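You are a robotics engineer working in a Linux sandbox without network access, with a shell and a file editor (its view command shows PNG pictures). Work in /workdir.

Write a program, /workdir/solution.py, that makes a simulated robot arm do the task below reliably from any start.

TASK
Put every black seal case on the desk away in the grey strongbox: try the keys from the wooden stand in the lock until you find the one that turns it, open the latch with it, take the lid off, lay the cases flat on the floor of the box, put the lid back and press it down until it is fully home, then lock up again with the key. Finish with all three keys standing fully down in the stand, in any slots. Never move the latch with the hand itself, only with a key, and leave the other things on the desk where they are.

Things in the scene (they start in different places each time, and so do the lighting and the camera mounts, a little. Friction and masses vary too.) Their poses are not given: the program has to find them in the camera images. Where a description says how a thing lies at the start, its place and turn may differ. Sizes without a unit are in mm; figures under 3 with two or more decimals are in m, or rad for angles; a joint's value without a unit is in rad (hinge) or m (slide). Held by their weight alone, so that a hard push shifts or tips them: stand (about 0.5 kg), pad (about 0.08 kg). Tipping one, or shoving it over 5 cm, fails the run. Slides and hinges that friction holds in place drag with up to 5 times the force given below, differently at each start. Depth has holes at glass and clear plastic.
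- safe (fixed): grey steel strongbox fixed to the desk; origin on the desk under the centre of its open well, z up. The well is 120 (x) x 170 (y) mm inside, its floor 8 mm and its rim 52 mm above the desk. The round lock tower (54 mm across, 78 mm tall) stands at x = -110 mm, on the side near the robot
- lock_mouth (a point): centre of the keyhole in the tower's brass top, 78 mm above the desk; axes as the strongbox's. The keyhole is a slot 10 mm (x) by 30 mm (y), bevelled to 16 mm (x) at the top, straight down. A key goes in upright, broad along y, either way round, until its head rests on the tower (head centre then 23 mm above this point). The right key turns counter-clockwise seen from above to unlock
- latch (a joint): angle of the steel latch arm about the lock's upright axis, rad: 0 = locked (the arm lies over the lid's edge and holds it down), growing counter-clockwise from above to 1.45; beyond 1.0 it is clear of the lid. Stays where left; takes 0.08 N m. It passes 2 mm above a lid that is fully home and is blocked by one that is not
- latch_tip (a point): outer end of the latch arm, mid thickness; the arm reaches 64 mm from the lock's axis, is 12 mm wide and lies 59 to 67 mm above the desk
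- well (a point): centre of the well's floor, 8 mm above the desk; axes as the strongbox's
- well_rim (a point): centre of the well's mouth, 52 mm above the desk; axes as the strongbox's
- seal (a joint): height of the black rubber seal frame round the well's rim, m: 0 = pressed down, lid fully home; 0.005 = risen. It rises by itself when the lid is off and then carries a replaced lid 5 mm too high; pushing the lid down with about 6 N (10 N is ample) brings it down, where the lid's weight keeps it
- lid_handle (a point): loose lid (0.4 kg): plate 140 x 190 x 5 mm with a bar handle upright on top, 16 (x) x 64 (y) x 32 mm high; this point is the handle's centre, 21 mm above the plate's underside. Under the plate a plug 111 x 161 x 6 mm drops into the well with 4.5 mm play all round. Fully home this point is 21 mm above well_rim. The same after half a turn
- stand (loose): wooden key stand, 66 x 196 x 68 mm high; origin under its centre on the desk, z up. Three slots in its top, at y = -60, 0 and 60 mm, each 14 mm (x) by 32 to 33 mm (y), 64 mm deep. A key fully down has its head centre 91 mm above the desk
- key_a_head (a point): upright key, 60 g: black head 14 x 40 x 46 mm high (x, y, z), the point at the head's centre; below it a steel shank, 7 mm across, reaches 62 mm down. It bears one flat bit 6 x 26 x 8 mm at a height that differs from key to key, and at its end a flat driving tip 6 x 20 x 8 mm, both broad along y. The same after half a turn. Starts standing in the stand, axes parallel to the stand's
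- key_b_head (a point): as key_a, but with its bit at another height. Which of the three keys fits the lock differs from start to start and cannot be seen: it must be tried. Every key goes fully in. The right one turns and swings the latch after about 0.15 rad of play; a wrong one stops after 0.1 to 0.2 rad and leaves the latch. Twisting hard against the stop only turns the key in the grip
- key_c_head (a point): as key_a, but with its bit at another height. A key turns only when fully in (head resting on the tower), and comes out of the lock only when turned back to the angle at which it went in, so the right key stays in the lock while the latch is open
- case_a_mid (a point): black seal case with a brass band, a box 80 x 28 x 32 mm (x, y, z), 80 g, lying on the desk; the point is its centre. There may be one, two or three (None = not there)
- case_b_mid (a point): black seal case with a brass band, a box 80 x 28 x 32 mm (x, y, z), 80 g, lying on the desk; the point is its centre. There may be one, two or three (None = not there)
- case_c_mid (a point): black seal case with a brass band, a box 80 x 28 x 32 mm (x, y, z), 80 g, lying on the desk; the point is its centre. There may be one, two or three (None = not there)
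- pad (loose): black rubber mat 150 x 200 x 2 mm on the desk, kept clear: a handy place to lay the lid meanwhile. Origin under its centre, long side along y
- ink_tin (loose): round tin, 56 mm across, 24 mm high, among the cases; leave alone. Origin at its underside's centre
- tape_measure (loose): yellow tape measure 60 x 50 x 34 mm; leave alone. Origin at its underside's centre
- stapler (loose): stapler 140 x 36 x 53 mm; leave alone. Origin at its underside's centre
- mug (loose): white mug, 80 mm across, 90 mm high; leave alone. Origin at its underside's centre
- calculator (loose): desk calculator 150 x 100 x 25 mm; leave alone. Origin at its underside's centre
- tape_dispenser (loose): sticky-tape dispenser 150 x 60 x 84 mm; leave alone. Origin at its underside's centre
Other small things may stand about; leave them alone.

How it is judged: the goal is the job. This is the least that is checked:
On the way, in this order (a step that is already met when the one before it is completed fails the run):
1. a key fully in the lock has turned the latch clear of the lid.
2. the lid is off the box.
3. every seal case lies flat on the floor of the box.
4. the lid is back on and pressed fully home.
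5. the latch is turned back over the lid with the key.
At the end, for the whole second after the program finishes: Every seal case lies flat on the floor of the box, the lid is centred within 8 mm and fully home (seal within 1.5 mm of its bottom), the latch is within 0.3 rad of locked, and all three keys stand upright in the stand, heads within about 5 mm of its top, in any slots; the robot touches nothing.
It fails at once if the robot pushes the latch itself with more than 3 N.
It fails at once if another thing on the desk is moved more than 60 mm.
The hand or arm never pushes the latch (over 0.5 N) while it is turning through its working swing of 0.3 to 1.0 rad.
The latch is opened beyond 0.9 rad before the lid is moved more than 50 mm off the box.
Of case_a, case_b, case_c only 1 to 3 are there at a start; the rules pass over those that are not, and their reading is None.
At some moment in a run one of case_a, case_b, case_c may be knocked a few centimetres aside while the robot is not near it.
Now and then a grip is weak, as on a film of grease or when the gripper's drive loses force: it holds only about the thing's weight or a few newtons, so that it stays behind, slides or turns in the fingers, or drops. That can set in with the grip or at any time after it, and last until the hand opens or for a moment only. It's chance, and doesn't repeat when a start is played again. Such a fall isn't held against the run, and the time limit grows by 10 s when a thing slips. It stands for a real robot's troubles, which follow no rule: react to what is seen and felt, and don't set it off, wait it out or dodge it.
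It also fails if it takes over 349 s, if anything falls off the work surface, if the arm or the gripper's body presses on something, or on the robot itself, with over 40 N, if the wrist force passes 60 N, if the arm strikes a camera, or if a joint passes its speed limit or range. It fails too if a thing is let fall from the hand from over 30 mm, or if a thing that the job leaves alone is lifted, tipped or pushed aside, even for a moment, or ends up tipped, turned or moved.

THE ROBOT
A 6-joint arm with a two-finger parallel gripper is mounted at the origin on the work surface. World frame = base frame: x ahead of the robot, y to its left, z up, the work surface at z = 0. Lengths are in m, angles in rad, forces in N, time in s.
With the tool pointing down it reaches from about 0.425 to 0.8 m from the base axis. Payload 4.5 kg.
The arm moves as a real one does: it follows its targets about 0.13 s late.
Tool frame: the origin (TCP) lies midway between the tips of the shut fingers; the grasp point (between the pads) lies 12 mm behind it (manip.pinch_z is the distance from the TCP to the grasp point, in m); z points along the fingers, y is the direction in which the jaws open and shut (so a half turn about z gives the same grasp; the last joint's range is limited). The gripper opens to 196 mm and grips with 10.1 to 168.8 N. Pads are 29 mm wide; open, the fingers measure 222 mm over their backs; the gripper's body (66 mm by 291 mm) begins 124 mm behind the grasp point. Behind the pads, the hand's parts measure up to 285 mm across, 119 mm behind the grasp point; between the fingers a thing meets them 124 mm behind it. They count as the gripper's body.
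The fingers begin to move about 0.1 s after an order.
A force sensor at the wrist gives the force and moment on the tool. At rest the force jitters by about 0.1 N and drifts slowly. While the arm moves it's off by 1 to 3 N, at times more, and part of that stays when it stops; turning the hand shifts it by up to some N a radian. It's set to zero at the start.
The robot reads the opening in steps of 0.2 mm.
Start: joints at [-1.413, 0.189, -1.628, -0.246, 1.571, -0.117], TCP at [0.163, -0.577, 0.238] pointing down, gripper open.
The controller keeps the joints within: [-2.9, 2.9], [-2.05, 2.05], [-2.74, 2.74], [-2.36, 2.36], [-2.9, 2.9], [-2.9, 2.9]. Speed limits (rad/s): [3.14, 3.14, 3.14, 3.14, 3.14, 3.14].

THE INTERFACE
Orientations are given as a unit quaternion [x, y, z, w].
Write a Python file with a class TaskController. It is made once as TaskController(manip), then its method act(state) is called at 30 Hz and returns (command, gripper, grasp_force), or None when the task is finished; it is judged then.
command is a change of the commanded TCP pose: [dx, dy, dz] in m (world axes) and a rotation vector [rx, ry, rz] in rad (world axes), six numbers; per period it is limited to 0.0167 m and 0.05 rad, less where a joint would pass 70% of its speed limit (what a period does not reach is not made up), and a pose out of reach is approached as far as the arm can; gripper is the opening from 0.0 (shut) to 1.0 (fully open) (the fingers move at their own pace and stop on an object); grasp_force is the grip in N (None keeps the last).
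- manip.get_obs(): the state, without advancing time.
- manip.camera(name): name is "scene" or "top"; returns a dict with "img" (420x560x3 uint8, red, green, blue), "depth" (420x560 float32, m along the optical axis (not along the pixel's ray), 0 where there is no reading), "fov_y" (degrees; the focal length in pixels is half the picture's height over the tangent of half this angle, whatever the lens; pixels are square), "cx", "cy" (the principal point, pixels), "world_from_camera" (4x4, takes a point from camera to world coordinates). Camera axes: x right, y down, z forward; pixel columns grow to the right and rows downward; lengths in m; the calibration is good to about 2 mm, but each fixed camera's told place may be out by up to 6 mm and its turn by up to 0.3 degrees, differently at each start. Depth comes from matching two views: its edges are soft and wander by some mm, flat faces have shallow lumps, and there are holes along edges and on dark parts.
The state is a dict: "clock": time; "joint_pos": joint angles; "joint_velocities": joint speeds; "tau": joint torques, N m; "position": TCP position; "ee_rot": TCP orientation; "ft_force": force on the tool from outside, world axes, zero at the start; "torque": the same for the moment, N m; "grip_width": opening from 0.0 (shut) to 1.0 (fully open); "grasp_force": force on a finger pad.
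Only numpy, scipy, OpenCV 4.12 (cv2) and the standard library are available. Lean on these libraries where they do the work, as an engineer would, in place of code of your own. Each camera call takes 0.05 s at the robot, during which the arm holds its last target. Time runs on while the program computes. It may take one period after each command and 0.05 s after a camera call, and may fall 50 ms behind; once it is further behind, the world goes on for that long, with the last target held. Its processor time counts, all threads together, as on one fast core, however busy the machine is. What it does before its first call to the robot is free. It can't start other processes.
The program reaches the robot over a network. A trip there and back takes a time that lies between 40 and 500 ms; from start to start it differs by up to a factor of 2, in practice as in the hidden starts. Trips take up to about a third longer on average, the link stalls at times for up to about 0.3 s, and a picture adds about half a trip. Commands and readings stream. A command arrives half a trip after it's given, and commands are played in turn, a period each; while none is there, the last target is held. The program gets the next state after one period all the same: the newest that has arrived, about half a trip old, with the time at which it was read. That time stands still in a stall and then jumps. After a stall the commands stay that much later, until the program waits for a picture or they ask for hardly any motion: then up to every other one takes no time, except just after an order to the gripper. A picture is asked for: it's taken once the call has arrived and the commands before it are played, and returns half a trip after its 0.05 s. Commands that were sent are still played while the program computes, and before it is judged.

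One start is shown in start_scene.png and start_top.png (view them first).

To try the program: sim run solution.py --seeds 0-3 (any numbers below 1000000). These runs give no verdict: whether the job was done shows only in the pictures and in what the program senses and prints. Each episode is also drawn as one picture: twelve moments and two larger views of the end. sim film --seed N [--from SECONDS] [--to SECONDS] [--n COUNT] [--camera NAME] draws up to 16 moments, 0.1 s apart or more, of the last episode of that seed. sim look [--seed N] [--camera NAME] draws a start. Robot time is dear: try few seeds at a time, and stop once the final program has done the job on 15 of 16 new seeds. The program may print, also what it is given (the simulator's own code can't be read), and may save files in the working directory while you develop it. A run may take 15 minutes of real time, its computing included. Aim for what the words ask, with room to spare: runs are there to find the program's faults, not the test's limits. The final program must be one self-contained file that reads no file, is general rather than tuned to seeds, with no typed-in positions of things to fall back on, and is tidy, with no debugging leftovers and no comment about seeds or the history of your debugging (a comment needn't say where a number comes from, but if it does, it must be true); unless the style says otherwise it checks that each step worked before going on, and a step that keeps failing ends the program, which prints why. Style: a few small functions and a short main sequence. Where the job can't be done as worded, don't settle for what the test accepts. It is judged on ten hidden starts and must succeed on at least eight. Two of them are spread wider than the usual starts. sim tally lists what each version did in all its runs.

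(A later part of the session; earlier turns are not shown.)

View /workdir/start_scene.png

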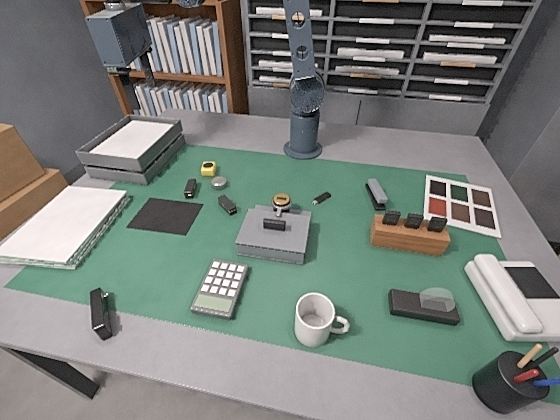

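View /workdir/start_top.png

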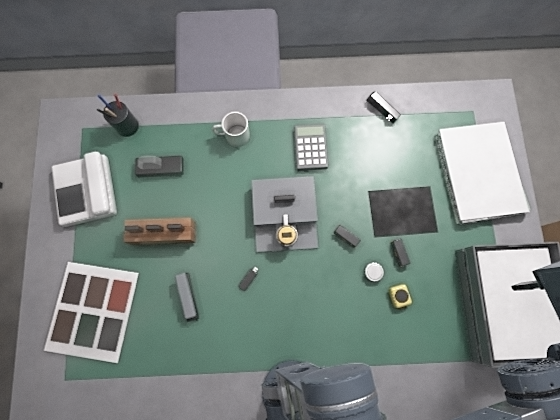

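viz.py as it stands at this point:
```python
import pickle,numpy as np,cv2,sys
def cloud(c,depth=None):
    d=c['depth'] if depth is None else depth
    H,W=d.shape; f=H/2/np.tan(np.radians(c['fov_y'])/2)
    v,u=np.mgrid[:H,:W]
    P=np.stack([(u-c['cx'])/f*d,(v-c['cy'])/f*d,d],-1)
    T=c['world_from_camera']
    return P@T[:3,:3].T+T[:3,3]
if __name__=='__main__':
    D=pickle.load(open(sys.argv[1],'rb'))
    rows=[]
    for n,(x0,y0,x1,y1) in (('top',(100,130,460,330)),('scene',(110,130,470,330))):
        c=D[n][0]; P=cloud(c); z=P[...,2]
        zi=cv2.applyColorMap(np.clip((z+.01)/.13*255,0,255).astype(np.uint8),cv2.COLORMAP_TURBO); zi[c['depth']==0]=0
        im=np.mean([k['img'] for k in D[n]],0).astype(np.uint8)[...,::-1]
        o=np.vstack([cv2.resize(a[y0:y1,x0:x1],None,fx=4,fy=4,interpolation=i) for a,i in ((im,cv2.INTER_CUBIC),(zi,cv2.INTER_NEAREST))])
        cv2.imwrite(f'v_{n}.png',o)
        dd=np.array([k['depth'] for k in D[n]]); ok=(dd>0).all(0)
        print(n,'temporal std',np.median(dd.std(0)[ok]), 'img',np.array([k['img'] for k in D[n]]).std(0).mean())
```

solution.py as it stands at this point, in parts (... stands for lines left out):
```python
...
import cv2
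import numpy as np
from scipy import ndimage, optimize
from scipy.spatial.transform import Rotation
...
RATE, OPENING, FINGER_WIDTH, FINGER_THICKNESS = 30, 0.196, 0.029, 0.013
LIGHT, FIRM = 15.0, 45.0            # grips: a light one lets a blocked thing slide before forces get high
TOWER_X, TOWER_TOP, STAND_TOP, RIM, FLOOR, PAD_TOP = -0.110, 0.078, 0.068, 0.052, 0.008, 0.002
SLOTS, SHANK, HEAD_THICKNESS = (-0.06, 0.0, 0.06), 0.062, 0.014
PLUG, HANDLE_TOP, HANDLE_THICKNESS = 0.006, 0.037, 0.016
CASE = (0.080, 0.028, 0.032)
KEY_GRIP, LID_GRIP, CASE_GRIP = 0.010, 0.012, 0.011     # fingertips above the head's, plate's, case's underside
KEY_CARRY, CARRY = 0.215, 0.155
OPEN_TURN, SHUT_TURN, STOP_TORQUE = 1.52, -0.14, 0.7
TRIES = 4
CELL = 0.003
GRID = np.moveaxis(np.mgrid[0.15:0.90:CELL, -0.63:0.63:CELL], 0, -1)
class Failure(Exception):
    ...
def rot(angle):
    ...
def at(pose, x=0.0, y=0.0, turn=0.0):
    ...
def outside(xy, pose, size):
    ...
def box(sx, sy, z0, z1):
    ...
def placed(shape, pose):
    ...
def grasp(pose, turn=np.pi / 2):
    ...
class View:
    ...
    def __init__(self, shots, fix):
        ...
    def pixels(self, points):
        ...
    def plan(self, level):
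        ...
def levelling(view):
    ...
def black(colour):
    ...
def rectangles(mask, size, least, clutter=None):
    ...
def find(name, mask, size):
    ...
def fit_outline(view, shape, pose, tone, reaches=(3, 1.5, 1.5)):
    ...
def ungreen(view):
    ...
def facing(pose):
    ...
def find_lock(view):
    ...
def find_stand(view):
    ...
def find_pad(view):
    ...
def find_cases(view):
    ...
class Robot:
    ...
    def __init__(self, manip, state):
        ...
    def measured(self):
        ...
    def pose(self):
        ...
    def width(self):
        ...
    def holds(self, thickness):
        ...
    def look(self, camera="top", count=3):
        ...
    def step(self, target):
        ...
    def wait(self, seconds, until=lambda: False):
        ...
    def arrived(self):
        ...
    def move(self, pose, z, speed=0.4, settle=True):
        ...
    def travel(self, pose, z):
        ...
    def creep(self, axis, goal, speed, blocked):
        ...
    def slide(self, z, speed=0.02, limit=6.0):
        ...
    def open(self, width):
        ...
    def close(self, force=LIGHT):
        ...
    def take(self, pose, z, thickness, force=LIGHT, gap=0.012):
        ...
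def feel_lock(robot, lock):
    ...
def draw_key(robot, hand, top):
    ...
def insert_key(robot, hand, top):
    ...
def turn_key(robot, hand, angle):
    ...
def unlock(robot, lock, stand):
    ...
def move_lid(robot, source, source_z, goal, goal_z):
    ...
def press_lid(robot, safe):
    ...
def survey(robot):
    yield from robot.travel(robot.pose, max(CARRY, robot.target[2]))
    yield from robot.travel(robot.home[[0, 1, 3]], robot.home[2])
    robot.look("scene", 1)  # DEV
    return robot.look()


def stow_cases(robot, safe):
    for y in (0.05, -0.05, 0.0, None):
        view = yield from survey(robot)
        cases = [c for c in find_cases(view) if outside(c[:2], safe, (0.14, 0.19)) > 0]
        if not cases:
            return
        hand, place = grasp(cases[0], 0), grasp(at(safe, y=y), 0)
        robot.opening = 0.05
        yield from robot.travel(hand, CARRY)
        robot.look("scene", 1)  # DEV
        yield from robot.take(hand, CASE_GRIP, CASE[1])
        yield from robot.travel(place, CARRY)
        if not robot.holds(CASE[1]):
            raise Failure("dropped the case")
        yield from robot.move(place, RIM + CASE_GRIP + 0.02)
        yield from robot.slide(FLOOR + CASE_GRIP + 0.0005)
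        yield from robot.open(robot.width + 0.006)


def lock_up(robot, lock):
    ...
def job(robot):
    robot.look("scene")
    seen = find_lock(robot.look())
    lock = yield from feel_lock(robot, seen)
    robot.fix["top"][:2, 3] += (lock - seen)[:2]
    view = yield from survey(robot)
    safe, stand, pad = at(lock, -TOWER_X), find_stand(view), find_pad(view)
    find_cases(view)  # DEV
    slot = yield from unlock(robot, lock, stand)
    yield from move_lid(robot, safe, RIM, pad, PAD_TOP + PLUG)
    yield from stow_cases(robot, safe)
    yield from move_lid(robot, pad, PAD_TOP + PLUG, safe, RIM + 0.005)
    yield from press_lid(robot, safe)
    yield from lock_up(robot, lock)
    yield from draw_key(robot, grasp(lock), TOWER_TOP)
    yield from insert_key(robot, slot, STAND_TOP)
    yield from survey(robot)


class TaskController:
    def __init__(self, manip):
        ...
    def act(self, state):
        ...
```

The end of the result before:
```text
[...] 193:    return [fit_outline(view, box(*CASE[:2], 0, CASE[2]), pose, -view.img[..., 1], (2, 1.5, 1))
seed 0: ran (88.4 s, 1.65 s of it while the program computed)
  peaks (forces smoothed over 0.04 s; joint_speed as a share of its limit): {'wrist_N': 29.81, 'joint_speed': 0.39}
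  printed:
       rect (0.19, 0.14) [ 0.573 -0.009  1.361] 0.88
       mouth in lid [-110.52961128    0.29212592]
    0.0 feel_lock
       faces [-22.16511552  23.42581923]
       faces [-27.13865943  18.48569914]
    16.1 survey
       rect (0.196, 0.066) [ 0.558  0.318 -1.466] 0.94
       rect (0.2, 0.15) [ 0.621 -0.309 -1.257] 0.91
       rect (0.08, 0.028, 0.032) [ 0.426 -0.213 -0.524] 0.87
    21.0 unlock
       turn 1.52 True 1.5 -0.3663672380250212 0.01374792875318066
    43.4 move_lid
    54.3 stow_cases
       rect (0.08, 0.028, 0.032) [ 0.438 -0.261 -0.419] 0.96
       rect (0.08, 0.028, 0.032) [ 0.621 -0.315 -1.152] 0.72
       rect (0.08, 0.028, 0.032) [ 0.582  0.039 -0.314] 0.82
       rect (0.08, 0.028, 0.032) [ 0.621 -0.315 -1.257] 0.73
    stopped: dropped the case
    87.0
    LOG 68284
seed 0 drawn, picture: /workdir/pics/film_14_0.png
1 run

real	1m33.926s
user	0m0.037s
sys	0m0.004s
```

```bash
cd /workdir; cat > show.py <<'E'
import pickle,sys,numpy as np,cv2
np.set_printoptions(precision=2,suppress=True,linewidth=200)
log,pics,fix=pickle.load(open(f'logs/{sys.argv[1]}.pkl','rb'))
if len(sys.argv)>2:
    a,b,k=float(sys.argv[2]),float(sys.argv[3]),int(sys.argv[4])
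    for l in [l for l in log if a<=l['clock']<=b][::k]:
        print('%.2f'%l['clock'],(l['m']*[1e3,1e3,1e3,1]),'F',l['ft_force'].round(1),'M',l['torque'],'w %.1f gf %.1f'%(l['grip_width']*196,l['grasp_force']),l['tag'][-28:])
else:
    last=None
    for l in log:
        t='/'.join(l['tag'].split('/')[:3])
        if t!=last: print('%.1f'%l['clock'],t,end='; ');last=t
    print([(round(t,1),n) for t,n,c in pics])
E
python3 show.py 68284; python3 show.py 68284 26 44 6; python3 - <<'E'
import pickle,numpy as np,cv2
log,pics,fix=pickle.load(open('/workdir/logs/68284.pkl','rb'))
up=lambda a,k:cv2.resize(a,None,fx=k,fy=k,interpolation=cv2.INTER_CUBIC)
from viz import cloud
def zi(c):
    z=cloud(c)[...,2]; o=cv2.applyColorMap(np.clip((z+.01)/.2*255,0,255).astype(np.uint8),cv2.COLORMAP_TURBO); o[c['depth']==0]=0; return o
t=pics[-2][2] if pics[-2][1]=='top' else pics[-1][2]
s=[c for tt,n,c in pics if n=='scene' and 22<tt<40][0]
cv2.imwrite('v.png',np.vstack([np.hstack([up(a[150:280,230:440],4) for a in (t['img'][...,::-1],zi(t))]),np.hstack([up(a[90:260,200:410],4) for a in (s['img'][...,::-1],zi(s))])]))
E
```

View /workdir/v.png

```text
0.0 feel_lock/travel/move; 4.6 feel_lock/move; 5.2 feel_lock/move/wait; 5.5 feel_lock/move; 5.8 feel_lock/move/wait; 6.0 feel_lock/close/wait; 6.7 feel_lock/open/wait; 7.2 feel_lock/move; 7.6 feel_lock/move/wait; 7.9 feel_lock/close/wait; 8.6 feel_lock/open/wait; 9.1 feel_lock/travel/move; 11.7 feel_lock/move; 12.3 feel_lock/move/wait; 12.5 feel_lock/move; 12.8 feel_lock/move/wait; 13.1 feel_lock/close/wait; 13.8 feel_lock/open/wait; 14.2 feel_lock/move; 14.6 feel_lock/move/wait; 14.9 feel_lock/close/wait; 15.6 feel_lock/open/wait; 16.1 survey/travel/move; 21.0 unlock/travel/move; 26.9 unlock/draw_key/travel; 26.9 unlock/draw_key/take; 29.1 unlock/draw_key/slide; 30.8 unlock/draw_key/move; 31.6 unlock/insert_key/travel; 33.0 unlock/insert_key/move; 34.2 unlock/insert_key/slide; 38.7 unlock/insert_key/open; 39.0 unlock/take/move; 39.3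 unlock/take/close; 39.8 unlock/turn_key/creep; 43.0 unlock/open/wait; 43.4 move_lid/travel/move; 46.1 move_lid/take/move; 47.3 move_lid/take/close; 47.8 move_lid/slide/creep; 48.7 move_lid/travel/move; 50.9 move_lid/move; 51.6 move_lid/move/wait; 52.2 move_lid/slide/creep; 53.9 move_lid/open/wait; 54.3 stow_cases/survey/travel; 58.7 stow_cases/travel/move; 61.8 stow_cases/take/open; 62.2 stow_cases/take/move; 63.9 stow_cases/take/close; 64.5 stow_cases/travel/move; 67.2 stow_cases/move; 67.8 stow_cases/move/wait; 68.3 stow_cases/slide/creep; 71.6 stow_cases/open/wait; 71.9 stow_cases/survey/travel; 77.3 stow_cases/travel/move; 81.0 stow_cases/take/open; 81.5 stow_cases/take/move; 84.0 stow_cases/take/close; 84.7 stow_cases/travel/move; 87.0 ; [(0.0, 'scene'), (0.0, 'scene'), (0.0, 'scene'), (0.0, 'top'), (0.0, 'top'), (0.0, 'top'), (21.0, 'scene'), (21.0, 'top'), (21.0, 'top'), (21.0, 'top'), (33.9, 'scene'), (58.7, 'scene'), (58.7, 'top'), (58.7, 'top'), (58.7, 'top'), (61.8, 'scene'), (77.3, 'scene'), (77.3, 'top'), (77.3, 'top'), (77.3, 'top'), (81.0, 'scene')]
26.00 [605.96 151.25 164.49  -1.46] F [0.  0.4 0.1] M [ 0.08 -0.01  0.01] w 40.0 gf 0.0 unlock/travel/move
26.20 [593.93 196.85 160.85  -1.47] F [ 0.1  0.2 -0.8] M [ 0.08 -0.   -0.  ] w 40.0 gf 0.0 unlock/travel/move
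26.40 [582.19 231.68 157.98  -1.47] F [ 0.8 -0.1  0.1] M [0.09 0.03 0.  ] w 40.0 gf 0.0 unlock/travel/move
26.60 [573.22 254.63 156.08  -1.48] F [-0.1  0.8  0.4] M [ 0.09  0.04 -0.01] w 40.0 gf 0.0 unlock/travel/move
26.80 [568.79 265.05 155.23  -1.48] F [0.  0.5 0. ] M [ 0.09  0.05 -0.  ] w 40.0 gf 0.0 unlock/travel/move/wait
26.92 [568.35 266.07 155.11  -1.48] F [0.4 0.  0. ] M [0.02 0.02 0.  ] w 40.0 gf 0.0 lock/draw_key/take/open/wait
27.20 [568.28 266.25 155.09  -1.48] F [ 0.4 -0.2  0.1] M [ 0.01  0.01 -0.01] w 40.0 gf 0.0 lock/draw_key/take/open/wait
27.40 [568.23 266.36 155.09  -1.48] F [ 0.5 -0.2  0.1] M [0.01 0.   0.  ] w 38.2 gf 0.0 unlock/draw_key/take/move
27.60 [568.19 266.42 155.07  -1.48] F [ 0.5 -0.2  0.1] M [ 0.01  0.   -0.01] w 38.0 gf 0.0 unlock/draw_key/take/move
27.80 [568.54 266.52 150.84  -1.48] F [0.6 0.3 1.4] M [ 0.02 -0.01 -0.  ] w 38.0 gf 0.0 unlock/draw_key/take/move
28.00 [568.24 266.47 130.63  -1.48] F [0.7 0.1 0.7] M [ 0.01 -0.01  0.  ] w 38.0 gf 0.0 unlock/draw_key/take/move
28.20 [568.01 266.41 103.9   -1.48] F [ 0.1  0.1 -0.3] M [ 0.02  0.   -0.  ] w 38.0 gf 0.0 lock/draw_key/take/move/wait
28.40 [567.71 266.27  83.01  -1.48] F [ 0.3 -0.1 -0.7] M [0.01 0.01 0.01] w 38.0 gf 0.0 lock/draw_key/take/move/wait
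28.60 [568.19 266.43  78.33  -1.48] F [ 0.6  0.  -0.1] M [ 0.02  0.   -0.  ] w 38.0 gf 0.0 ock/draw_key/take/close/wait
28.79 [568.32 266.5   78.35  -1.48] F [0.5 0.1 0.1] M [0.02 0.   0.01] w 27.5 gf 0.0 ock/draw_key/take/close/wait
29.00 [568.27 266.49  78.28  -1.48] F [ 0.5 -0.   0.7] M [-0.02  0.03  0.  ] w 13.9 gf 15.0 ock/draw_key/take/close/wait
29.20 [568.24 266.51  78.25  -1.48] F [ 0.4 -0.1  0.8] M [-0.01  0.04  0.  ] w 13.9 gf 15.0 unlock/draw_key/slide/creep
29.40 [567.39 266.23  83.71  -1.48] F [ 0.1 -0.1 -0.6] M [ 0.02  0.01 -0.01] w 13.9 gf 15.0 unlock/draw_key/slide/creep
29.60 [568.07 266.48  94.87  -1.48] F [ 0.1  0.3 -1. ] M [0.02 0.   0.01] w 13.9 gf 15.0 unlock/draw_key/slide/creep
29.80 [568.2  266.44 105.15  -1.48] F [ 0.3  0.4 -0.6] M [0.02 0.01 0.  ] w 13.9 gf 15.0 unlock/draw_key/slide/creep
30.00 [568.19 266.45 115.2   -1.48] F [ 0.4  0.1 -1. ] M [ 0.02  0.   -0.  ] w 13.9 gf 15.0 unlock/draw_key/slide/creep
30.15 [568.2  266.47 122.74  -1.48] F [ 0.2 -0.  -0.4] M [0.01 0.   0.  ] w 13.9 gf 15.0 unlock/draw_key/slide/creep
30.40 [568.33 266.53 131.31  -1.48] F [ 0.6  0.  -0.3] M [0.01 0.01 0.  ] w 13.9 gf 15.0 unlock/draw_key/slide/creep
30.60 [568.03 266.43 136.74  -1.48] F [ 0.5 -0.1 -0.1] M [0.02 0.02 0.01] w 13.9 gf 15.0 unlock/draw_key/slide/creep
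30.80 [568.37 266.51 144.23  -1.48] F [0.4 0.1 0.2] M [ 0.02 -0.    0.  ] w 13.9 gf 15.0 unlock/draw_key/move
31.00 [567.72 266.3  147.22  -1.48] F [ 0.2  0.1 -2.5] M [ 0.01  0.02 -0.  ] w 13.9 gf 15.0 unlock/draw_key/move
31.20 [568.09 266.45 172.78  -1.48] F [ 0.4  0.2 -0.9] M [ 0.03  0.   -0.  ] w 13.9 gf 15.0 unlock/draw_key/move
31.40 [568.74 266.66 205.65  -1.48] F [ 0.1 -0.2  1.3] M [ 0.01 -0.   -0.  ] w 13.9 gf 15.0 unlock/draw_key/move/wait
31.60 [568.25 266.5  214.75  -1.48] F [ 0.4 -0.1 -0.4] M [ 0.    0.02 -0.  ] w 13.9 gf 15.0 nlock/insert_key/travel/move
31.80 [567.52 264.08 215.14  -1.48] F [ 0.9  2.5 -0.3] M [ 0.29 -0.02  0.01] w 13.9 gf 15.0 nlock/insert_key/travel/move
32.00 [562.03 232.73 215.07  -1.52] F [ 0.9  1.7 -0.6] M [ 0.21 -0.07  0.02] w 13.9 gf 15.0 nlock/insert_key/travel/move
32.19 [548.26 177.8  215.33  -1.59] F [ 1.4  0.5 -0.4] M [ 0.07 -0.09  0.02] w 13.9 gf 15.0 nlock/insert_key/travel/move
32.40 [522.47 111.25 215.57  -1.67] F [ 1.2 -0.5 -0.2] M [-0.07 -0.05  0.  ] w 13.9 gf 15.0 nlock/insert_key/travel/move
32.59 [494.61  59.86 215.92  -1.75] F [ 0.4 -2.   0.1] M [-0.15  0.02  0.01] w 13.9 gf 15.0 nlock/insert_key/travel/move
32.80 [470.94  26.21 215.82  -1.8 ] F [-0.1 -2.1 -0.3] M [-0.18  0.12 -0.01] w 13.9 gf 15.0 /insert_key/travel/move/wait
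33.00 [464.95  18.84 215.41  -1.81] F [ 0.9 -0.6 -0.3] M [-0.02  0.    0.01] w 13.9 gf 15.0 /insert_key/travel/move/wait
33.20 [464.32  18.59 214.81  -1.81] F [ 1.5 -0.2  0.2] M [ 0.   -0.04 -0.  ] w 13.9 gf 15.0 unlock/insert_key/move
33.40 [464.58  18.46 202.3   -1.81] F [ 1.  -0.2  0.5] M [ 0.01 -0.02  0.  ] w 13.9 gf 15.0 unlock/insert_key/move
33.60 [463.91  18.53 180.31  -1.81] F [ 1.5 -0.5 -2.1] M [-0.01 -0.01  0.01] w 13.9 gf 15.0 unlock/insert_key/move/wait
33.80 [464.35  18.42 175.57  -1.81] F [ 1.4 -0.4 -0.4] M [ 0.   -0.03  0.01] w 13.9 gf 15.0 unlock/insert_key/move/wait
34.17 [464.41  18.32 175.2   -1.81] F [ 1.1 -0.4 -0.4] M [-0.01 -0.02  0.01] w 13.9 gf 15.0 nlock/insert_key/slide/creep
34.36 [464.51  18.32 174.73  -1.81] F [ 1.3 -0.4  0.1] M [-0.01 -0.04 -0.  ] w 13.9 gf 15.0 nlock/insert_key/slide/creep
34.56 [464.36  18.29 171.05  -1.81] F [ 0.8 -0.2 -0.3] M [-0.   -0.02  0.01] w 13.9 gf 15.0 nlock/insert_key/slide/creep
34.77 [464.37  18.28 166.87  -1.81] F [ 1.3 -0.2 -0.2] M [ 0.   -0.02  0.  ] w 13.9 gf 15.0 nlock/insert_key/slide/creep
34.97 [464.39  18.28 162.91  -1.81] F [ 1.2 -0.6 -0.5] M [ 0.   -0.02  0.01] w 13.9 gf 15.0 nlock/insert_key/slide/creep
35.17 [464.4   18.31 158.92  -1.81] F [ 1.2 -0.4 -0.4] M [-0.01 -0.02  0.  ] w 13.9 gf 15.0 nlock/insert_key/slide/creep
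35.37 [464.41  18.29 154.92  -1.81] F [ 1.3 -0.3 -0.1] M [-0.   -0.03 -0.01] w 13.9 gf 15.0 nlock/insert_key/slide/creep
35.57 [464.4   18.32 150.93  -1.81] F [ 1.3 -0.7 -0.3] M [-0.   -0.02 -0.  ] w 13.9 gf 15.0 nlock/insert_key/slide/creep
35.77 [464.38  18.34 146.91  -1.81] F [ 1.2 -0.5 -0.5] M [-0.01 -0.03  0.  ] w 13.9 gf 15.0 nlock/insert_key/slide/creep
35.96 [464.4   18.31 143.1   -1.81] F [ 1.1 -0.4 -0.2] M [ 0.01 -0.03  0.01] w 13.9 gf 15.0 nlock/insert_key/slide/creep
36.17 [464.36  18.27 138.88  -1.81] F [ 1.2 -0.4 -0.3] M [ 0.   -0.03  0.01] w 13.9 gf 15.0 nlock/insert_key/slide/creep
36.37 [464.39  18.3  134.9   -1.81] F [ 1.  -0.6 -0.5] M [ 0.01 -0.02  0.01] w 13.9 gf 15.0 nlock/insert_key/slide/creep
36.57 [464.4   18.3  130.93  -1.81] F [ 1.1 -0.2 -0.3] M [ 0.01 -0.03  0.  ] w 13.9 gf 15.0 nlock/insert_key/slide/creep
36.77 [464.38  18.31 126.92  -1.81] F [ 1.  -0.3 -0.3] M [-0.   -0.03  0.  ] w 13.9 gf 15.0 nlock/insert_key/slide/creep
36.97 [464.39  18.33 122.93  -1.81] F [ 1.2 -0.2 -0.3] M [ 0.   -0.02 -0.01] w 13.9 gf 15.0 nlock/insert_key/slide/creep
37.17 [464.39  18.33 118.9   -1.81] F [ 1.1 -0.4 -0.4] M [-0.01 -0.03 -0.  ] w 13.9 gf 15.0 nlock/insert_key/slide/creep
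37.37 [464.41  18.28 114.93  -1.81] F [ 1.2 -0.3 -0.1] M [-0.   -0.03 -0.  ] w 13.9 gf 15.0 nlock/insert_key/slide/creep
37.57 [464.36  18.31 110.87  -1.81] F [ 1.2 -0.5 -0.6] M [-0.   -0.03  0.01] w 13.9 gf 15.0 nlock/insert_key/slide/creep
37.77 [464.37  18.29 106.9   -1.81] F [ 0.9 -0.6 -0.4] M [ 0.   -0.01 -0.01] w 13.9 gf 15.0 nlock/insert_key/slide/creep
37.97 [464.39  18.3  102.92  -1.81] F [ 1.2 -0.4 -0.4] M [ 0.   -0.02  0.  ] w 13.9 gf 15.0 nlock/insert_key/slide/creep
38.17 [464.38  18.29  98.91  -1.81] F [ 1.  -0.4 -0.1] M [-0.   -0.02  0.  ] w 13.9 gf 15.0 nlock/insert_key/slide/creep
38.37 [464.43  18.28  94.94  -1.81] F [ 1.3 -0.6 -0.2] M [-0.   -0.03  0.  ] w 13.9 gf 15.0 nlock/insert_key/slide/creep
38.57 [464.36  18.33  90.88  -1.81] F [ 1.1 -0.2 -0.2] M [-0.   -0.03  0.01] w 13.9 gf 15.0 nlock/insert_key/slide/creep
38.77 [464.34  18.3   88.67  -1.81] F [ 1.2 -0.3 -0.5] M [-0.   -0.03  0.01] w 13.9 gf 15.0 unlock/insert_key/open/wait
38.97 [464.49  18.27  88.72  -1.81] F [ 1.2 -0.3  0.1] M [-0.   -0.01  0.  ] w 27.5 gf 0.0 unlock/insert_key/open/wait
39.17 [464.51  18.25  88.72  -1.81] F [ 1.1 -0.2  0.2] M [ 0.01 -0.02  0.01] w 30.0 gf 0.0 unlock/take/move/wait
39.37 [464.38  18.29  88.16  -1.81] F [ 1.1 -0.3  0.1] M [ 0.01 -0.03  0.  ] w 30.0 gf 0.0 unlock/take/close/wait
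39.57 [464.39  18.28  88.11  -1.81] F [ 1.2 -0.2  0.1] M [ 0.01 -0.02  0.02] w 13.7 gf 45.2 unlock/take/close/wait
39.77 [464.39  18.31  88.1   -1.81] F [ 1.1 -0.3  0.1] M [ 0.   -0.04  0.01] w 13.7 gf 45.0 unlock/take/close/wait
39.97 [464.39  18.24  88.13  -1.81] F [ 1.  -0.3  0. ] M [-0.   -0.02 -0.01] w 13.7 gf 45.0 unlock/turn_key/creep
40.17 [464.35  18.27  88.06  -1.73] F [ 1.1 -0.   0.2] M [ 0.01 -0.03 -0.  ] w 13.7 gf 45.0 unlock/turn_key/creep
40.37 [464.38  18.27  88.12  -1.63] F [-1.4  0.1  3. ] M [ 0.06  0.71 -0.14] w 13.7 gf 45.0 unlock/turn_key/creep
40.57 [464.38  18.22  88.09  -1.53] F [-1.4  0.4  2.9] M [ 0.16  0.69 -0.41] w 13.7 gf 45.0 unlock/turn_key/creep
40.77 [464.39  18.23  88.1   -1.43] F [-1.   0.6  2.3] M [ 0.17  0.43 -0.4 ] w 13.7 gf 45.0 unlock/turn_key/creep
40.97 [464.38  18.23  88.11  -1.33] F [-0.5  0.4  1.4] M [ 0.19  0.18 -0.41] w 13.7 gf 45.0 unlock/turn_key/creep
41.17 [464.4   18.24  88.12  -1.23] F [0.  0.8 0.6] M [ 0.21 -0.07 -0.4 ] w 13.7 gf 45.0 unlock/turn_key/creep
41.37 [464.43  18.21  88.14  -1.13] F [ 0.5  1.  -0.7] M [ 0.27 -0.32 -0.41] w 13.7 gf 45.0 unlock/turn_key/creep
41.57 [464.4   18.24  88.11  -1.03] F [ 1.1  0.8 -1.3] M [ 0.32 -0.57 -0.4 ] w 13.7 gf 45.0 unlock/turn_key/creep
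41.77 [464.42  18.24  88.12  -0.93] F [ 1.3  1.6 -2.4] M [ 0.44 -0.81 -0.4 ] w 13.7 gf 45.0 unlock/turn_key/creep
41.97 [464.45  18.21  88.11  -0.83] F [ 1.3  1.1 -2.2] M [ 0.49 -0.83 -0.39] w 13.7 gf 45.0 unlock/turn_key/creep
42.17 [464.53  18.28  88.19  -0.73] F [ 1.7  1.1 -2.5] M [ 0.47 -0.98 -0.39] w 13.7 gf 45.0 unlock/turn_key/creep
42.37 [464.51  18.31  88.15  -0.63] F [ 1.8  1.2 -2.9] M [ 0.5  -1.11 -0.39] w 13.7 gf 45.0 unlock/turn_key/creep
42.57 [464.51  18.33  88.12  -0.53] F [ 1.4  1.  -3.2] M [ 0.53 -1.24 -0.39] w 13.7 gf 45.0 unlock/turn_key/creep
42.77 [464.52  18.4   88.12  -0.43] F [ 0.7  1.3 -2. ] M [ 0.64 -0.86 -0.39] w 13.7 gf 45.0 unlock/turn_key/creep
42.97 [464.53  18.4   88.14  -0.33] F [ 0.6  1.6 -2.1] M [ 0.66 -0.97 -0.37] w 13.7 gf 45.0 unlock/turn_key/creep
43.17 [464.54  18.46  88.14  -0.3 ] F [ 0.8  1.4 -2. ] M [ 0.7  -0.99 -0.38] w 13.7 gf 45.0 unlock/open/wait
43.37 [464.45  18.1   88.11  -0.29] F [-2.2 -0.4  0.3] M [0.   0.08 0.01] w 36.2 gf 0.0 unlock/open/wait
43.57 [464.42  18.1   88.09  -0.29] F [-1.9 -0.5  0.7] M [0.   0.06 0.02] w 40.0 gf 0.0 move_lid/travel/move
43.77 [463.12  18.25  98.47  -0.29] F [-2.2 -0.8 -0.9] M [0.   0.09 0.01] w 40.0 gf 0.0 move_lid/travel/move
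43.97 [463.99  18.14 130.24  -0.29] F [-2.1 -0.4  1.2] M [-0.01  0.09  0.01] w 40.0 gf 0.0 move_lid/travel/move
```

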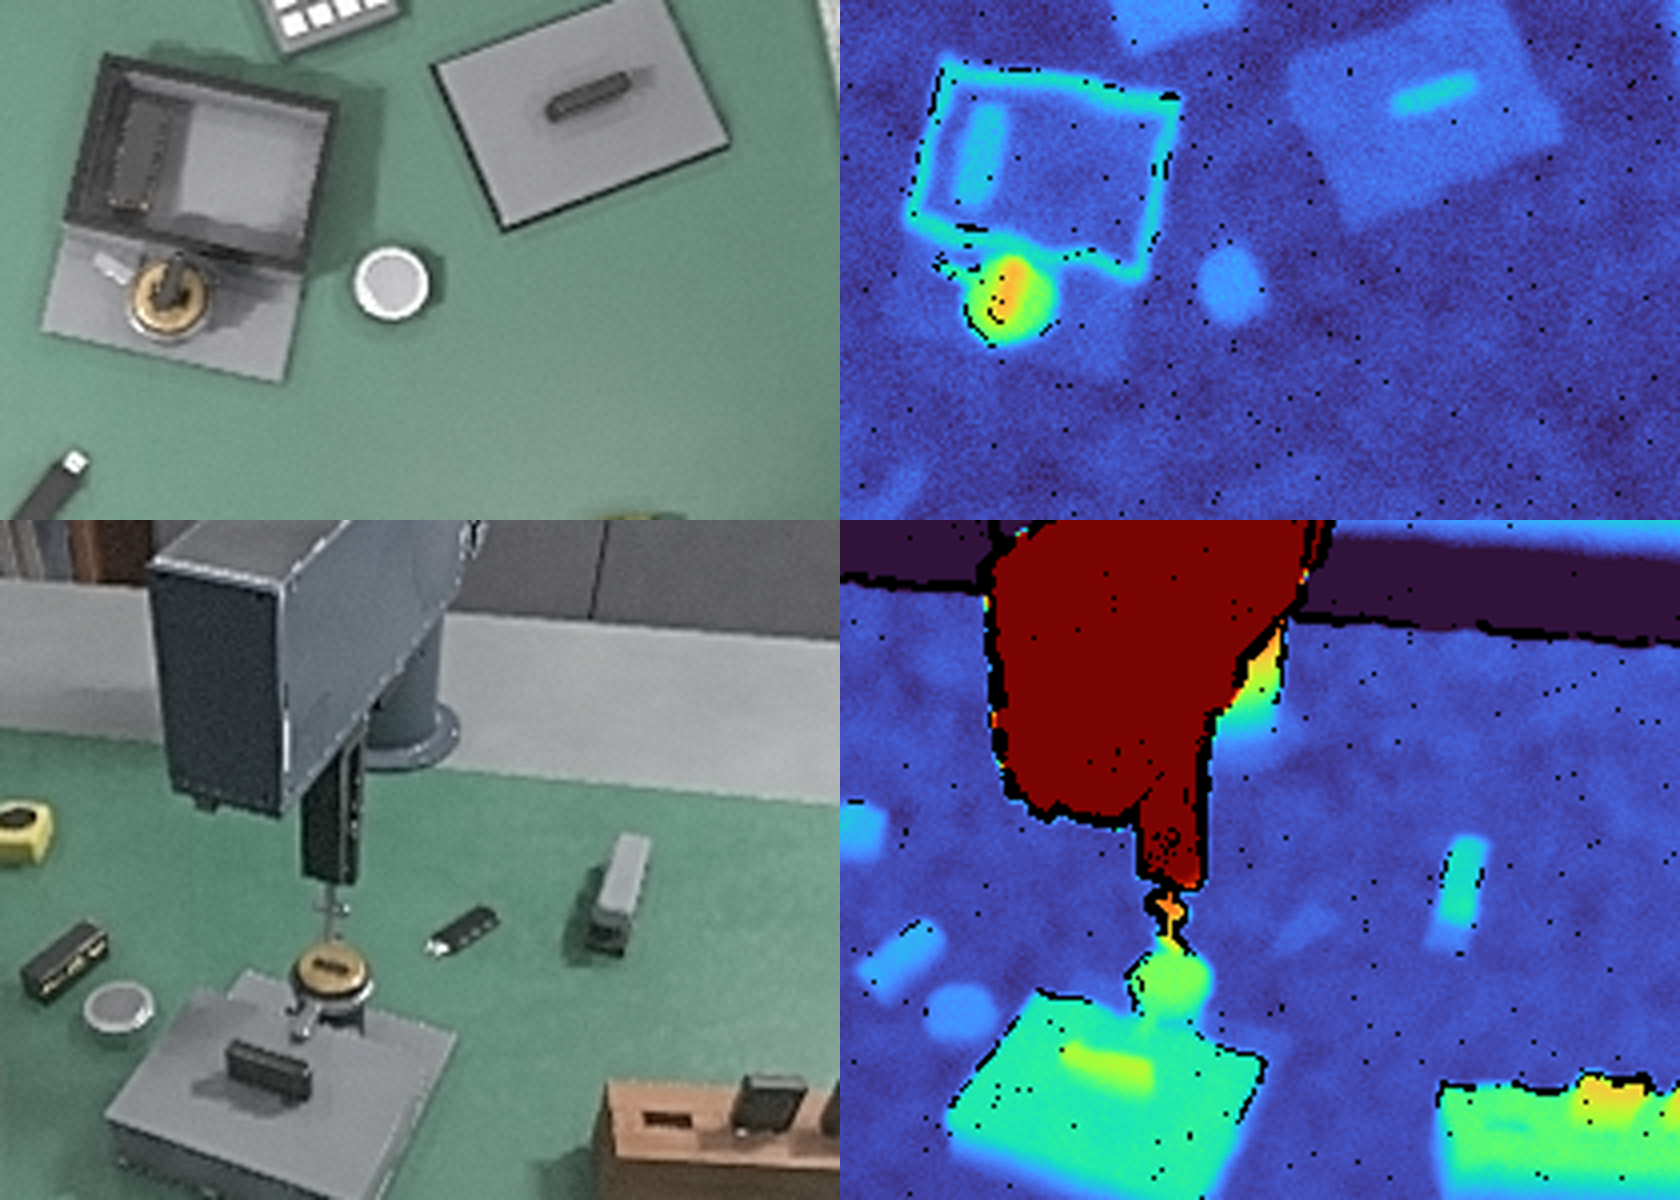

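```bash
cd /workdir; python3 - <<'E'
s=open('solution.py').read()
s=s.replace("def stow_cases(robot, safe):","def stow_cases(robot, safe, pad):").replace("yield from stow_cases(robot, safe)","yield from stow_cases(robot, safe, pad)")
s=s.replace("if outside(c[:2], safe, (0.14, 0.19)) > 0]","if min(outside(c[:2], p, (0.14, 0.19)) for p in (safe, pad)) > 0]")
open('solution.py','w').write(s)
E
cat solution.py log.py > dev.py; time sim run dev.py --seeds 1-8 | grep -v "rect (0.[12]"
```

```text
seed 1: ran (51.83 s, 1.61 s of it while the program computed)
  peaks (forces smoothed over 0.04 s; joint_speed as a share of its limit): {'wrist_N': 28.74, 'joint_speed': 0.4}
  printed:
       mouth in lid [-111.54431688   -0.21837391]
    0.0 feel_lock
       faces [-25.53426752  20.05748535]
       faces [-20.60442892  25.16927173]
    16.2 survey
       rect (0.08, 0.028, 0.032) [ 0.42  -0.171 -0.209] 0.95
       rect (0.08, 0.028, 0.032) [ 0.384 -0.282 -0.942] 0.91
       rect (0.08, 0.028, 0.032) [ 0.462 -0.291 -1.047] 0.91
    21.0 unlock
       turn 1.52 True 1.51 -0.23763004687773837 0.01374792875318066
    43.1 move_lid
    stopped: dropped the lid
    50.5
    LOG 50778
seed 2: ran (113.5 s, 1.67 s of it while the program computed)
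  peaks (forces smoothed over 0.04 s; joint_speed as a share of its limit): {'wrist_N': 28.92, 'joint_speed': 0.39}
  printed:
       mouth in lid [-111.85179252    1.07419438]
    0.0 feel_lock
       faces [-22.61747854  23.00549652]
       faces [-25.87757467  19.6734817 ]
    17.1 survey
       rect (0.08, 0.028, 0.032) [ 0.396 -0.375 -0.838] 0.94
    22.1 unlock
       blocked at 0.12078404910330899 goal 0.0885 [-1.70326345 -0.19699665  7.88298326]
       blocked at 0.12108655489062178 goal 0.0885 [-2.16817387 -0.70633937 10.0559695 ]
       turn 1.52 False 0.3 -0.057005575238808566 0.017140274809160305
       turn 1.52 False 0.41 -0.40179792208549425 0.017140274809160305
       turn 1.52 False 0.24 -0.7110869800769616 0.01374792875318066
    stopped: no key turns the lock
    112.1
    LOG 62207
seed 3: ran (136.18 s, 2.34 s of it while the program computed)
  peaks (forces smoothed over 0.04 s; joint_speed as a share of its limit): {'wrist_N': 29.59, 'joint_speed': 0.41}
  printed:
       mouth in lid [-110.77456242   -0.71981912]
    0.0 feel_lock
       faces [-21.60246453  23.86640322]
       faces [-22.12789201  23.62763548]
    17.5 survey
       rect (0.08, 0.028, 0.032) [ 0.378 -0.279  1.466] 0.91
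    22.3 unlock
       turn 1.52 False 0.23 -0.7097609385998823 0.01374792875318066
       turn 1.52 True 1.51 -0.13163238867624172 0.01374792875318066
    73.6 move_lid
    85.5 stow_cases
       rect (0.08, 0.028, 0.032) [ 0.339 -0.282  1.466] 0.88
       rect (0.08, 0.028, 0.032) [ 0.525 -0.312 -1.571] 0.73
       rect (0.08, 0.028, 0.032) [0.549 0.039 0.   ] 0.95
    109.5 move_lid
    122.2 press_lid
       blocked at 0.08926370437660852 goal 0.08879999999999999 [-6.74007031  0.98465874 10.29055358]
       pressed 0.08919470883202765 [-6.69612675  0.92742617 10.30845008]
    128.7 lock_up
       turn -0.14 False 1.01 0.2203645731289478 0.017497363867684478
    stopped: the latch is blocked
    134.7
    LOG 75237
seed 4: ran (126.37 s, 2.73 s of it while the program computed)
  peaks (forces smoothed over 0.04 s; joint_speed as a share of its limit): {'wrist_N': 28.48, 'joint_speed': 0.46}
  printed:
       mouth in lid [-1.09729664e+02 -6.18249120e-02]
    0.0 feel_lock
       faces [-20.68262905  25.01011492]
       faces [-20.73439897  24.90377873]
    17.2 survey
       rect (0.08, 0.028, 0.032) [ 0.468 -0.288  0.733] 0.9
       rect (0.08, 0.028, 0.032) [ 0.483 -0.414 -0.838] 0.89
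    22.3 unlock
       turn 1.52 True 1.51 -0.3654345824265303 0.01374792875318066
    45.0 move_lid
    56.1 stow_cases
       rect (0.08, 0.028, 0.032) [ 0.468 -0.288  0.733] 0.93
       rect (0.08, 0.028, 0.032) [ 0.483 -0.411 -0.733] 0.89
       rect (0.08, 0.028, 0.032) [ 0.633 -0.303 -1.466] 0.76
       rect (0.08, 0.028, 0.032) [ 0.594  0.057 -0.209] 0.86
       rect (0.08, 0.028, 0.032) [ 0.483 -0.414 -0.838] 0.86
       rect (0.08, 0.028, 0.032) [ 0.633 -0.3   -1.361] 0.73
       rect (0.08, 0.028, 0.032) [ 0.576 -0.039 -0.209] 0.88
       rect (0.08, 0.028, 0.032) [ 0.591  0.057 -0.209] 0.83
    99.0 move_lid
    111.7 press_lid
       blocked at 0.08927061698146072 goal 0.08879999999999999 [-6.01224594  0.95996147  7.63223781]
       pressed 0.08926257635757694 [-6.04130954  0.96721288  7.74375274]
    118.1 lock_up
       turn -0.14 False 0.59 0.702598675622766 0.01374792875318066
    stopped: the latch is blocked
    124.9
    LOG 51834
seed 5: ran (169.06 s, 3.2 s of it while the program computed)
  peaks (forces smoothed over 0.04 s; joint_speed as a share of its limit): {'wrist_N': 29.41, 'joint_speed': 0.47}
  printed:
       mouth in lid [-109.87644804   -0.75477734]
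    0.0 feel_lock
       faces [-20.46148729  25.21153911]
       faces [-20.84841081  24.78299228]
    17.9 survey
       rect (0.08, 0.028, 0.032) [ 0.345 -0.42  -0.942] 0.93
       rect (0.08, 0.028, 0.032) [ 0.393 -0.273  1.257] 0.91
       rect (0.08, 0.028, 0.032) [ 0.555 -0.393  0.105] 0.89
    23.1 unlock
       turn 1.52 True 1.5 -0.17105066392340104 0.01374792875318066
    46.2 move_lid
    57.3 stow_cases
       rect (0.08, 0.028, 0.032) [ 0.36  -0.456 -0.838] 0.93
       rect (0.08, 0.028, 0.032) [ 0.555 -0.393  0.105] 0.89
       rect (0.08, 0.028, 0.032) [ 0.393 -0.273  1.152] 0.87
       rect (0.08, 0.028, 0.032) [ 0.537 -0.216  1.466] 0.85
       rect (0.08, 0.028, 0.032) [ 0.555 -0.393  0.105] 0.91
       rect (0.08, 0.028, 0.032) [ 0.393 -0.273  1.257] 0.9
       rect (0.08, 0.028, 0.032) [ 0.537 -0.216  1.466] 0.84
       rect (0.08, 0.028, 0.032) [ 0.585  0.084 -0.105] 0.81
       rect (0.08, 0.028, 0.032) [ 0.393 -0.273  1.152] 0.89
       rect (0.08, 0.028, 0.032) [ 0.57  -0.012 -0.105] 0.85
       rect (0.08, 0.028, 0.032) [ 0.537 -0.216  1.466] 0.84
       rect (0.08, 0.028, 0.032) [ 0.582  0.084 -0.105] 0.78
       rect (0.08, 0.028, 0.032) [ 0.57  -0.012 -0.105] 0.86
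       rect (0.08, 0.028, 0.032) [ 0.579  0.033 -0.105] 0.85
       rect (0.08, 0.028, 0.032) [ 0.585  0.084 -0.105] 0.82
       rect (0.08, 0.028, 0.032) [ 0.537 -0.213  1.466] 0.77
    122.5 move_lid
    134.8 press_lid
       blocked at 0.08917947479450877 goal 0.08879999999999999 [-7.25937728 -0.03375313 10.69741556]
       pressed 0.08922783749475899 [-7.30401005 -0.04475444 10.75135683]
    141.4 lock_up
       turn -0.14 True -0.13 0.3647010413861937 0.01374792875318066
    150.2 draw_key
    152.6 insert_key
    160.3 survey
    done
    166.6
    LOG 60731
seed 6: ran (51.93 s, 1.4 s of it while the program computed)
  peaks (forces smoothed over 0.04 s; joint_speed as a share of its limit): {'wrist_N': 37.41, 'joint_speed': 0.39}
  printed:
       mouth in lid [-110.74220231    0.25349613]
    0.0 feel_lock
       faces [-25.49399886  20.15314977]
       faces [-19.70568958  26.02238563]
    16.9 survey
       rect (0.08, 0.028, 0.032) [ 0.423 -0.252  1.466] 0.93
       rect (0.08, 0.028, 0.032) [ 0.45  -0.159 -0.105] 0.88
    21.9 unlock
       blocked at 0.09347099338839991 goal 0.0885 [-1.11296976 -0.48973167  9.30036516]
       blocked at 0.09225863941505412 goal 0.0885 [-2.2510908   5.57147549 13.02481917]
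       blocked at 0.09163764183019824 goal 0.0885 [-1.04778571 -0.99871986 10.13186303]
       blocked at 0.09209410116042582 goal 0.0885 [-3.83385897  6.42955652 14.08614786]
       blocked at 0.09154789939952149 goal 0.0885 [-5.35781847 -5.19076207 13.56860204]
    stopped: the key does not go in
    50.5
    LOG 87898
seed 7: ran (112.92 s, 2.12 s of it while the program computed)
  peaks (forces smoothed over 0.04 s; joint_speed as a share of its limit): {'wrist_N': 28.78, 'joint_speed': 0.39}
  printed:
       mouth in lid [-110.77502849    0.25794538]
    0.0 feel_lock
       faces [-20.43536716  25.26333949]
       faces [-17.61451904  28.05597359]
    16.7 survey
       rect (0.08, 0.028, 0.032) [ 0.54  -0.426 -1.047] 0.93
       rect (0.08, 0.028, 0.032) [ 0.48  -0.327  1.466] 0.93
    21.9 unlock
       turn 1.52 False 0.24 -0.8639890292179081 0.01374792875318066
       turn 1.52 True 1.51 -0.12931056589013945 0.01374792875318066
    68.7 move_lid
    79.3 stow_cases
       rect (0.08, 0.028, 0.032) [ 0.48  -0.327  1.466] 0.96
       rect (0.08, 0.028, 0.032) [ 0.492 -0.45  -1.047] 0.91
       rect (0.08, 0.028, 0.032) [ 0.492 -0.447 -1.047] 0.93
       rect (0.08, 0.028, 0.032) [ 0.579  0.09  -0.105] 0.76
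    stopped: dropped the case
    111.5
    LOG 47574
seed 8: ran (202.17 s, 3.38 s of it while the program computed)
  peaks (forces smoothed over 0.04 s; joint_speed as a share of its limit): {'wrist_N': 29.02, 'joint_speed': 0.46}
  printed:
       mouth in lid [-111.59394642   -1.59352535]
    0.0 feel_lock
       faces [-18.51114069  27.04529642]
       faces [-23.97260069  21.72368191]
    17.3 survey
       rect (0.08, 0.028, 0.032) [ 0.411 -0.378  0.524] 0.94
       rect (0.08, 0.028, 0.032) [ 0.573 -0.174  0.942] 0.92
       rect (0.08, 0.028, 0.032) [ 0.435 -0.189  1.361] 0.92
    22.3 unlock
       blocked at 0.12106741118068436 goal 0.0885 [-2.45921706  1.0967541   6.49197567]
       blocked at 0.12082871391925858 goal 0.0885 [-2.70163989  3.32218171  9.7725554 ]
       turn 1.52 False 0.22 -0.712323480900489 0.01374792875318066
       turn 1.52 True 1.51 -0.43045006692666093 0.01374792875318066
    75.9 move_lid
    87.7 stow_cases
       rect (0.08, 0.028, 0.032) [ 0.411 -0.378  0.524] 0.95
       rect (0.08, 0.028, 0.032) [ 0.435 -0.186  1.361] 0.92
       rect (0.08, 0.028, 0.032) [ 0.573 -0.174  0.942] 0.89
       rect (0.08, 0.028, 0.032) [ 0.534 -0.408  1.257] 0.78
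       rect (0.08, 0.028, 0.032) [ 0.435 -0.189  1.361] 0.92
       rect (0.08, 0.028, 0.032) [ 0.573 -0.174  0.942] 0.92
       rect (0.08, 0.028, 0.032) [0.552 0.099 0.105] 0.85
       rect (0.08, 0.028, 0.032) [ 0.537 -0.405  1.361] 0.8
       blocked at 0.022069768964726462 goal 0.0195 [ 1.34314803 -0.17298362  6.11287887]
       rect (0.08, 0.028, 0.032) [ 0.573 -0.174  0.942] 0.92
       rect (0.08, 0.028, 0.032) [0.567 0.    0.105] 0.89
       rect (0.08, 0.028, 0.032) [0.549 0.099 0.105] 0.87
       rect (0.08, 0.028, 0.032) [ 0.537 -0.402  1.257] 0.8
       rect (0.08, 0.028, 0.032) [0.552 0.099 0.105] 0.84
       rect (0.08, 0.028, 0.032) [0.567 0.    0.105] 0.83
       rect (0.08, 0.028, 0.032) [ 0.534 -0.408  1.361] 0.81
       rect (0.08, 0.028, 0.032) [0.561 0.048 0.209] 0.78
    154.6 move_lid
    167.6 press_lid
       blocked at 0.0892254916080254 goal 0.08879999999999999 [-6.86378679 -0.09475935  9.41079926]
       pressed 0.08926337745319943 [-6.87873356 -0.01623845  9.54122886]
    174.1 lock_up
       turn -0.14 True -0.12 0.6589126704016763 0.01374792875318066
    183.0 draw_key
    185.4 insert_key
    193.4 survey
    done
    199.8
    LOG 82731
seed 1 drawn, picture: /workdir/pics/film_22_1.png
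seed 2 drawn, picture: /workdir/pics/film_22_2.png
seed 3 drawn, picture: /workdir/pics/film_22_3.png
seed 4 drawn, picture: /workdir/pics/film_22_4.png
seed 5 drawn, picture: /workdir/pics/film_22_5.png
seed 6 drawn, picture: /workdir/pics/film_22_6.png
seed 7 drawn, picture: /workdir/pics/film_22_7.png
seed 8 drawn, picture: /workdir/pics/film_22_8.png
8 run

real	4m58.405s
user	0m0.027s
sys	0m0.004s
```

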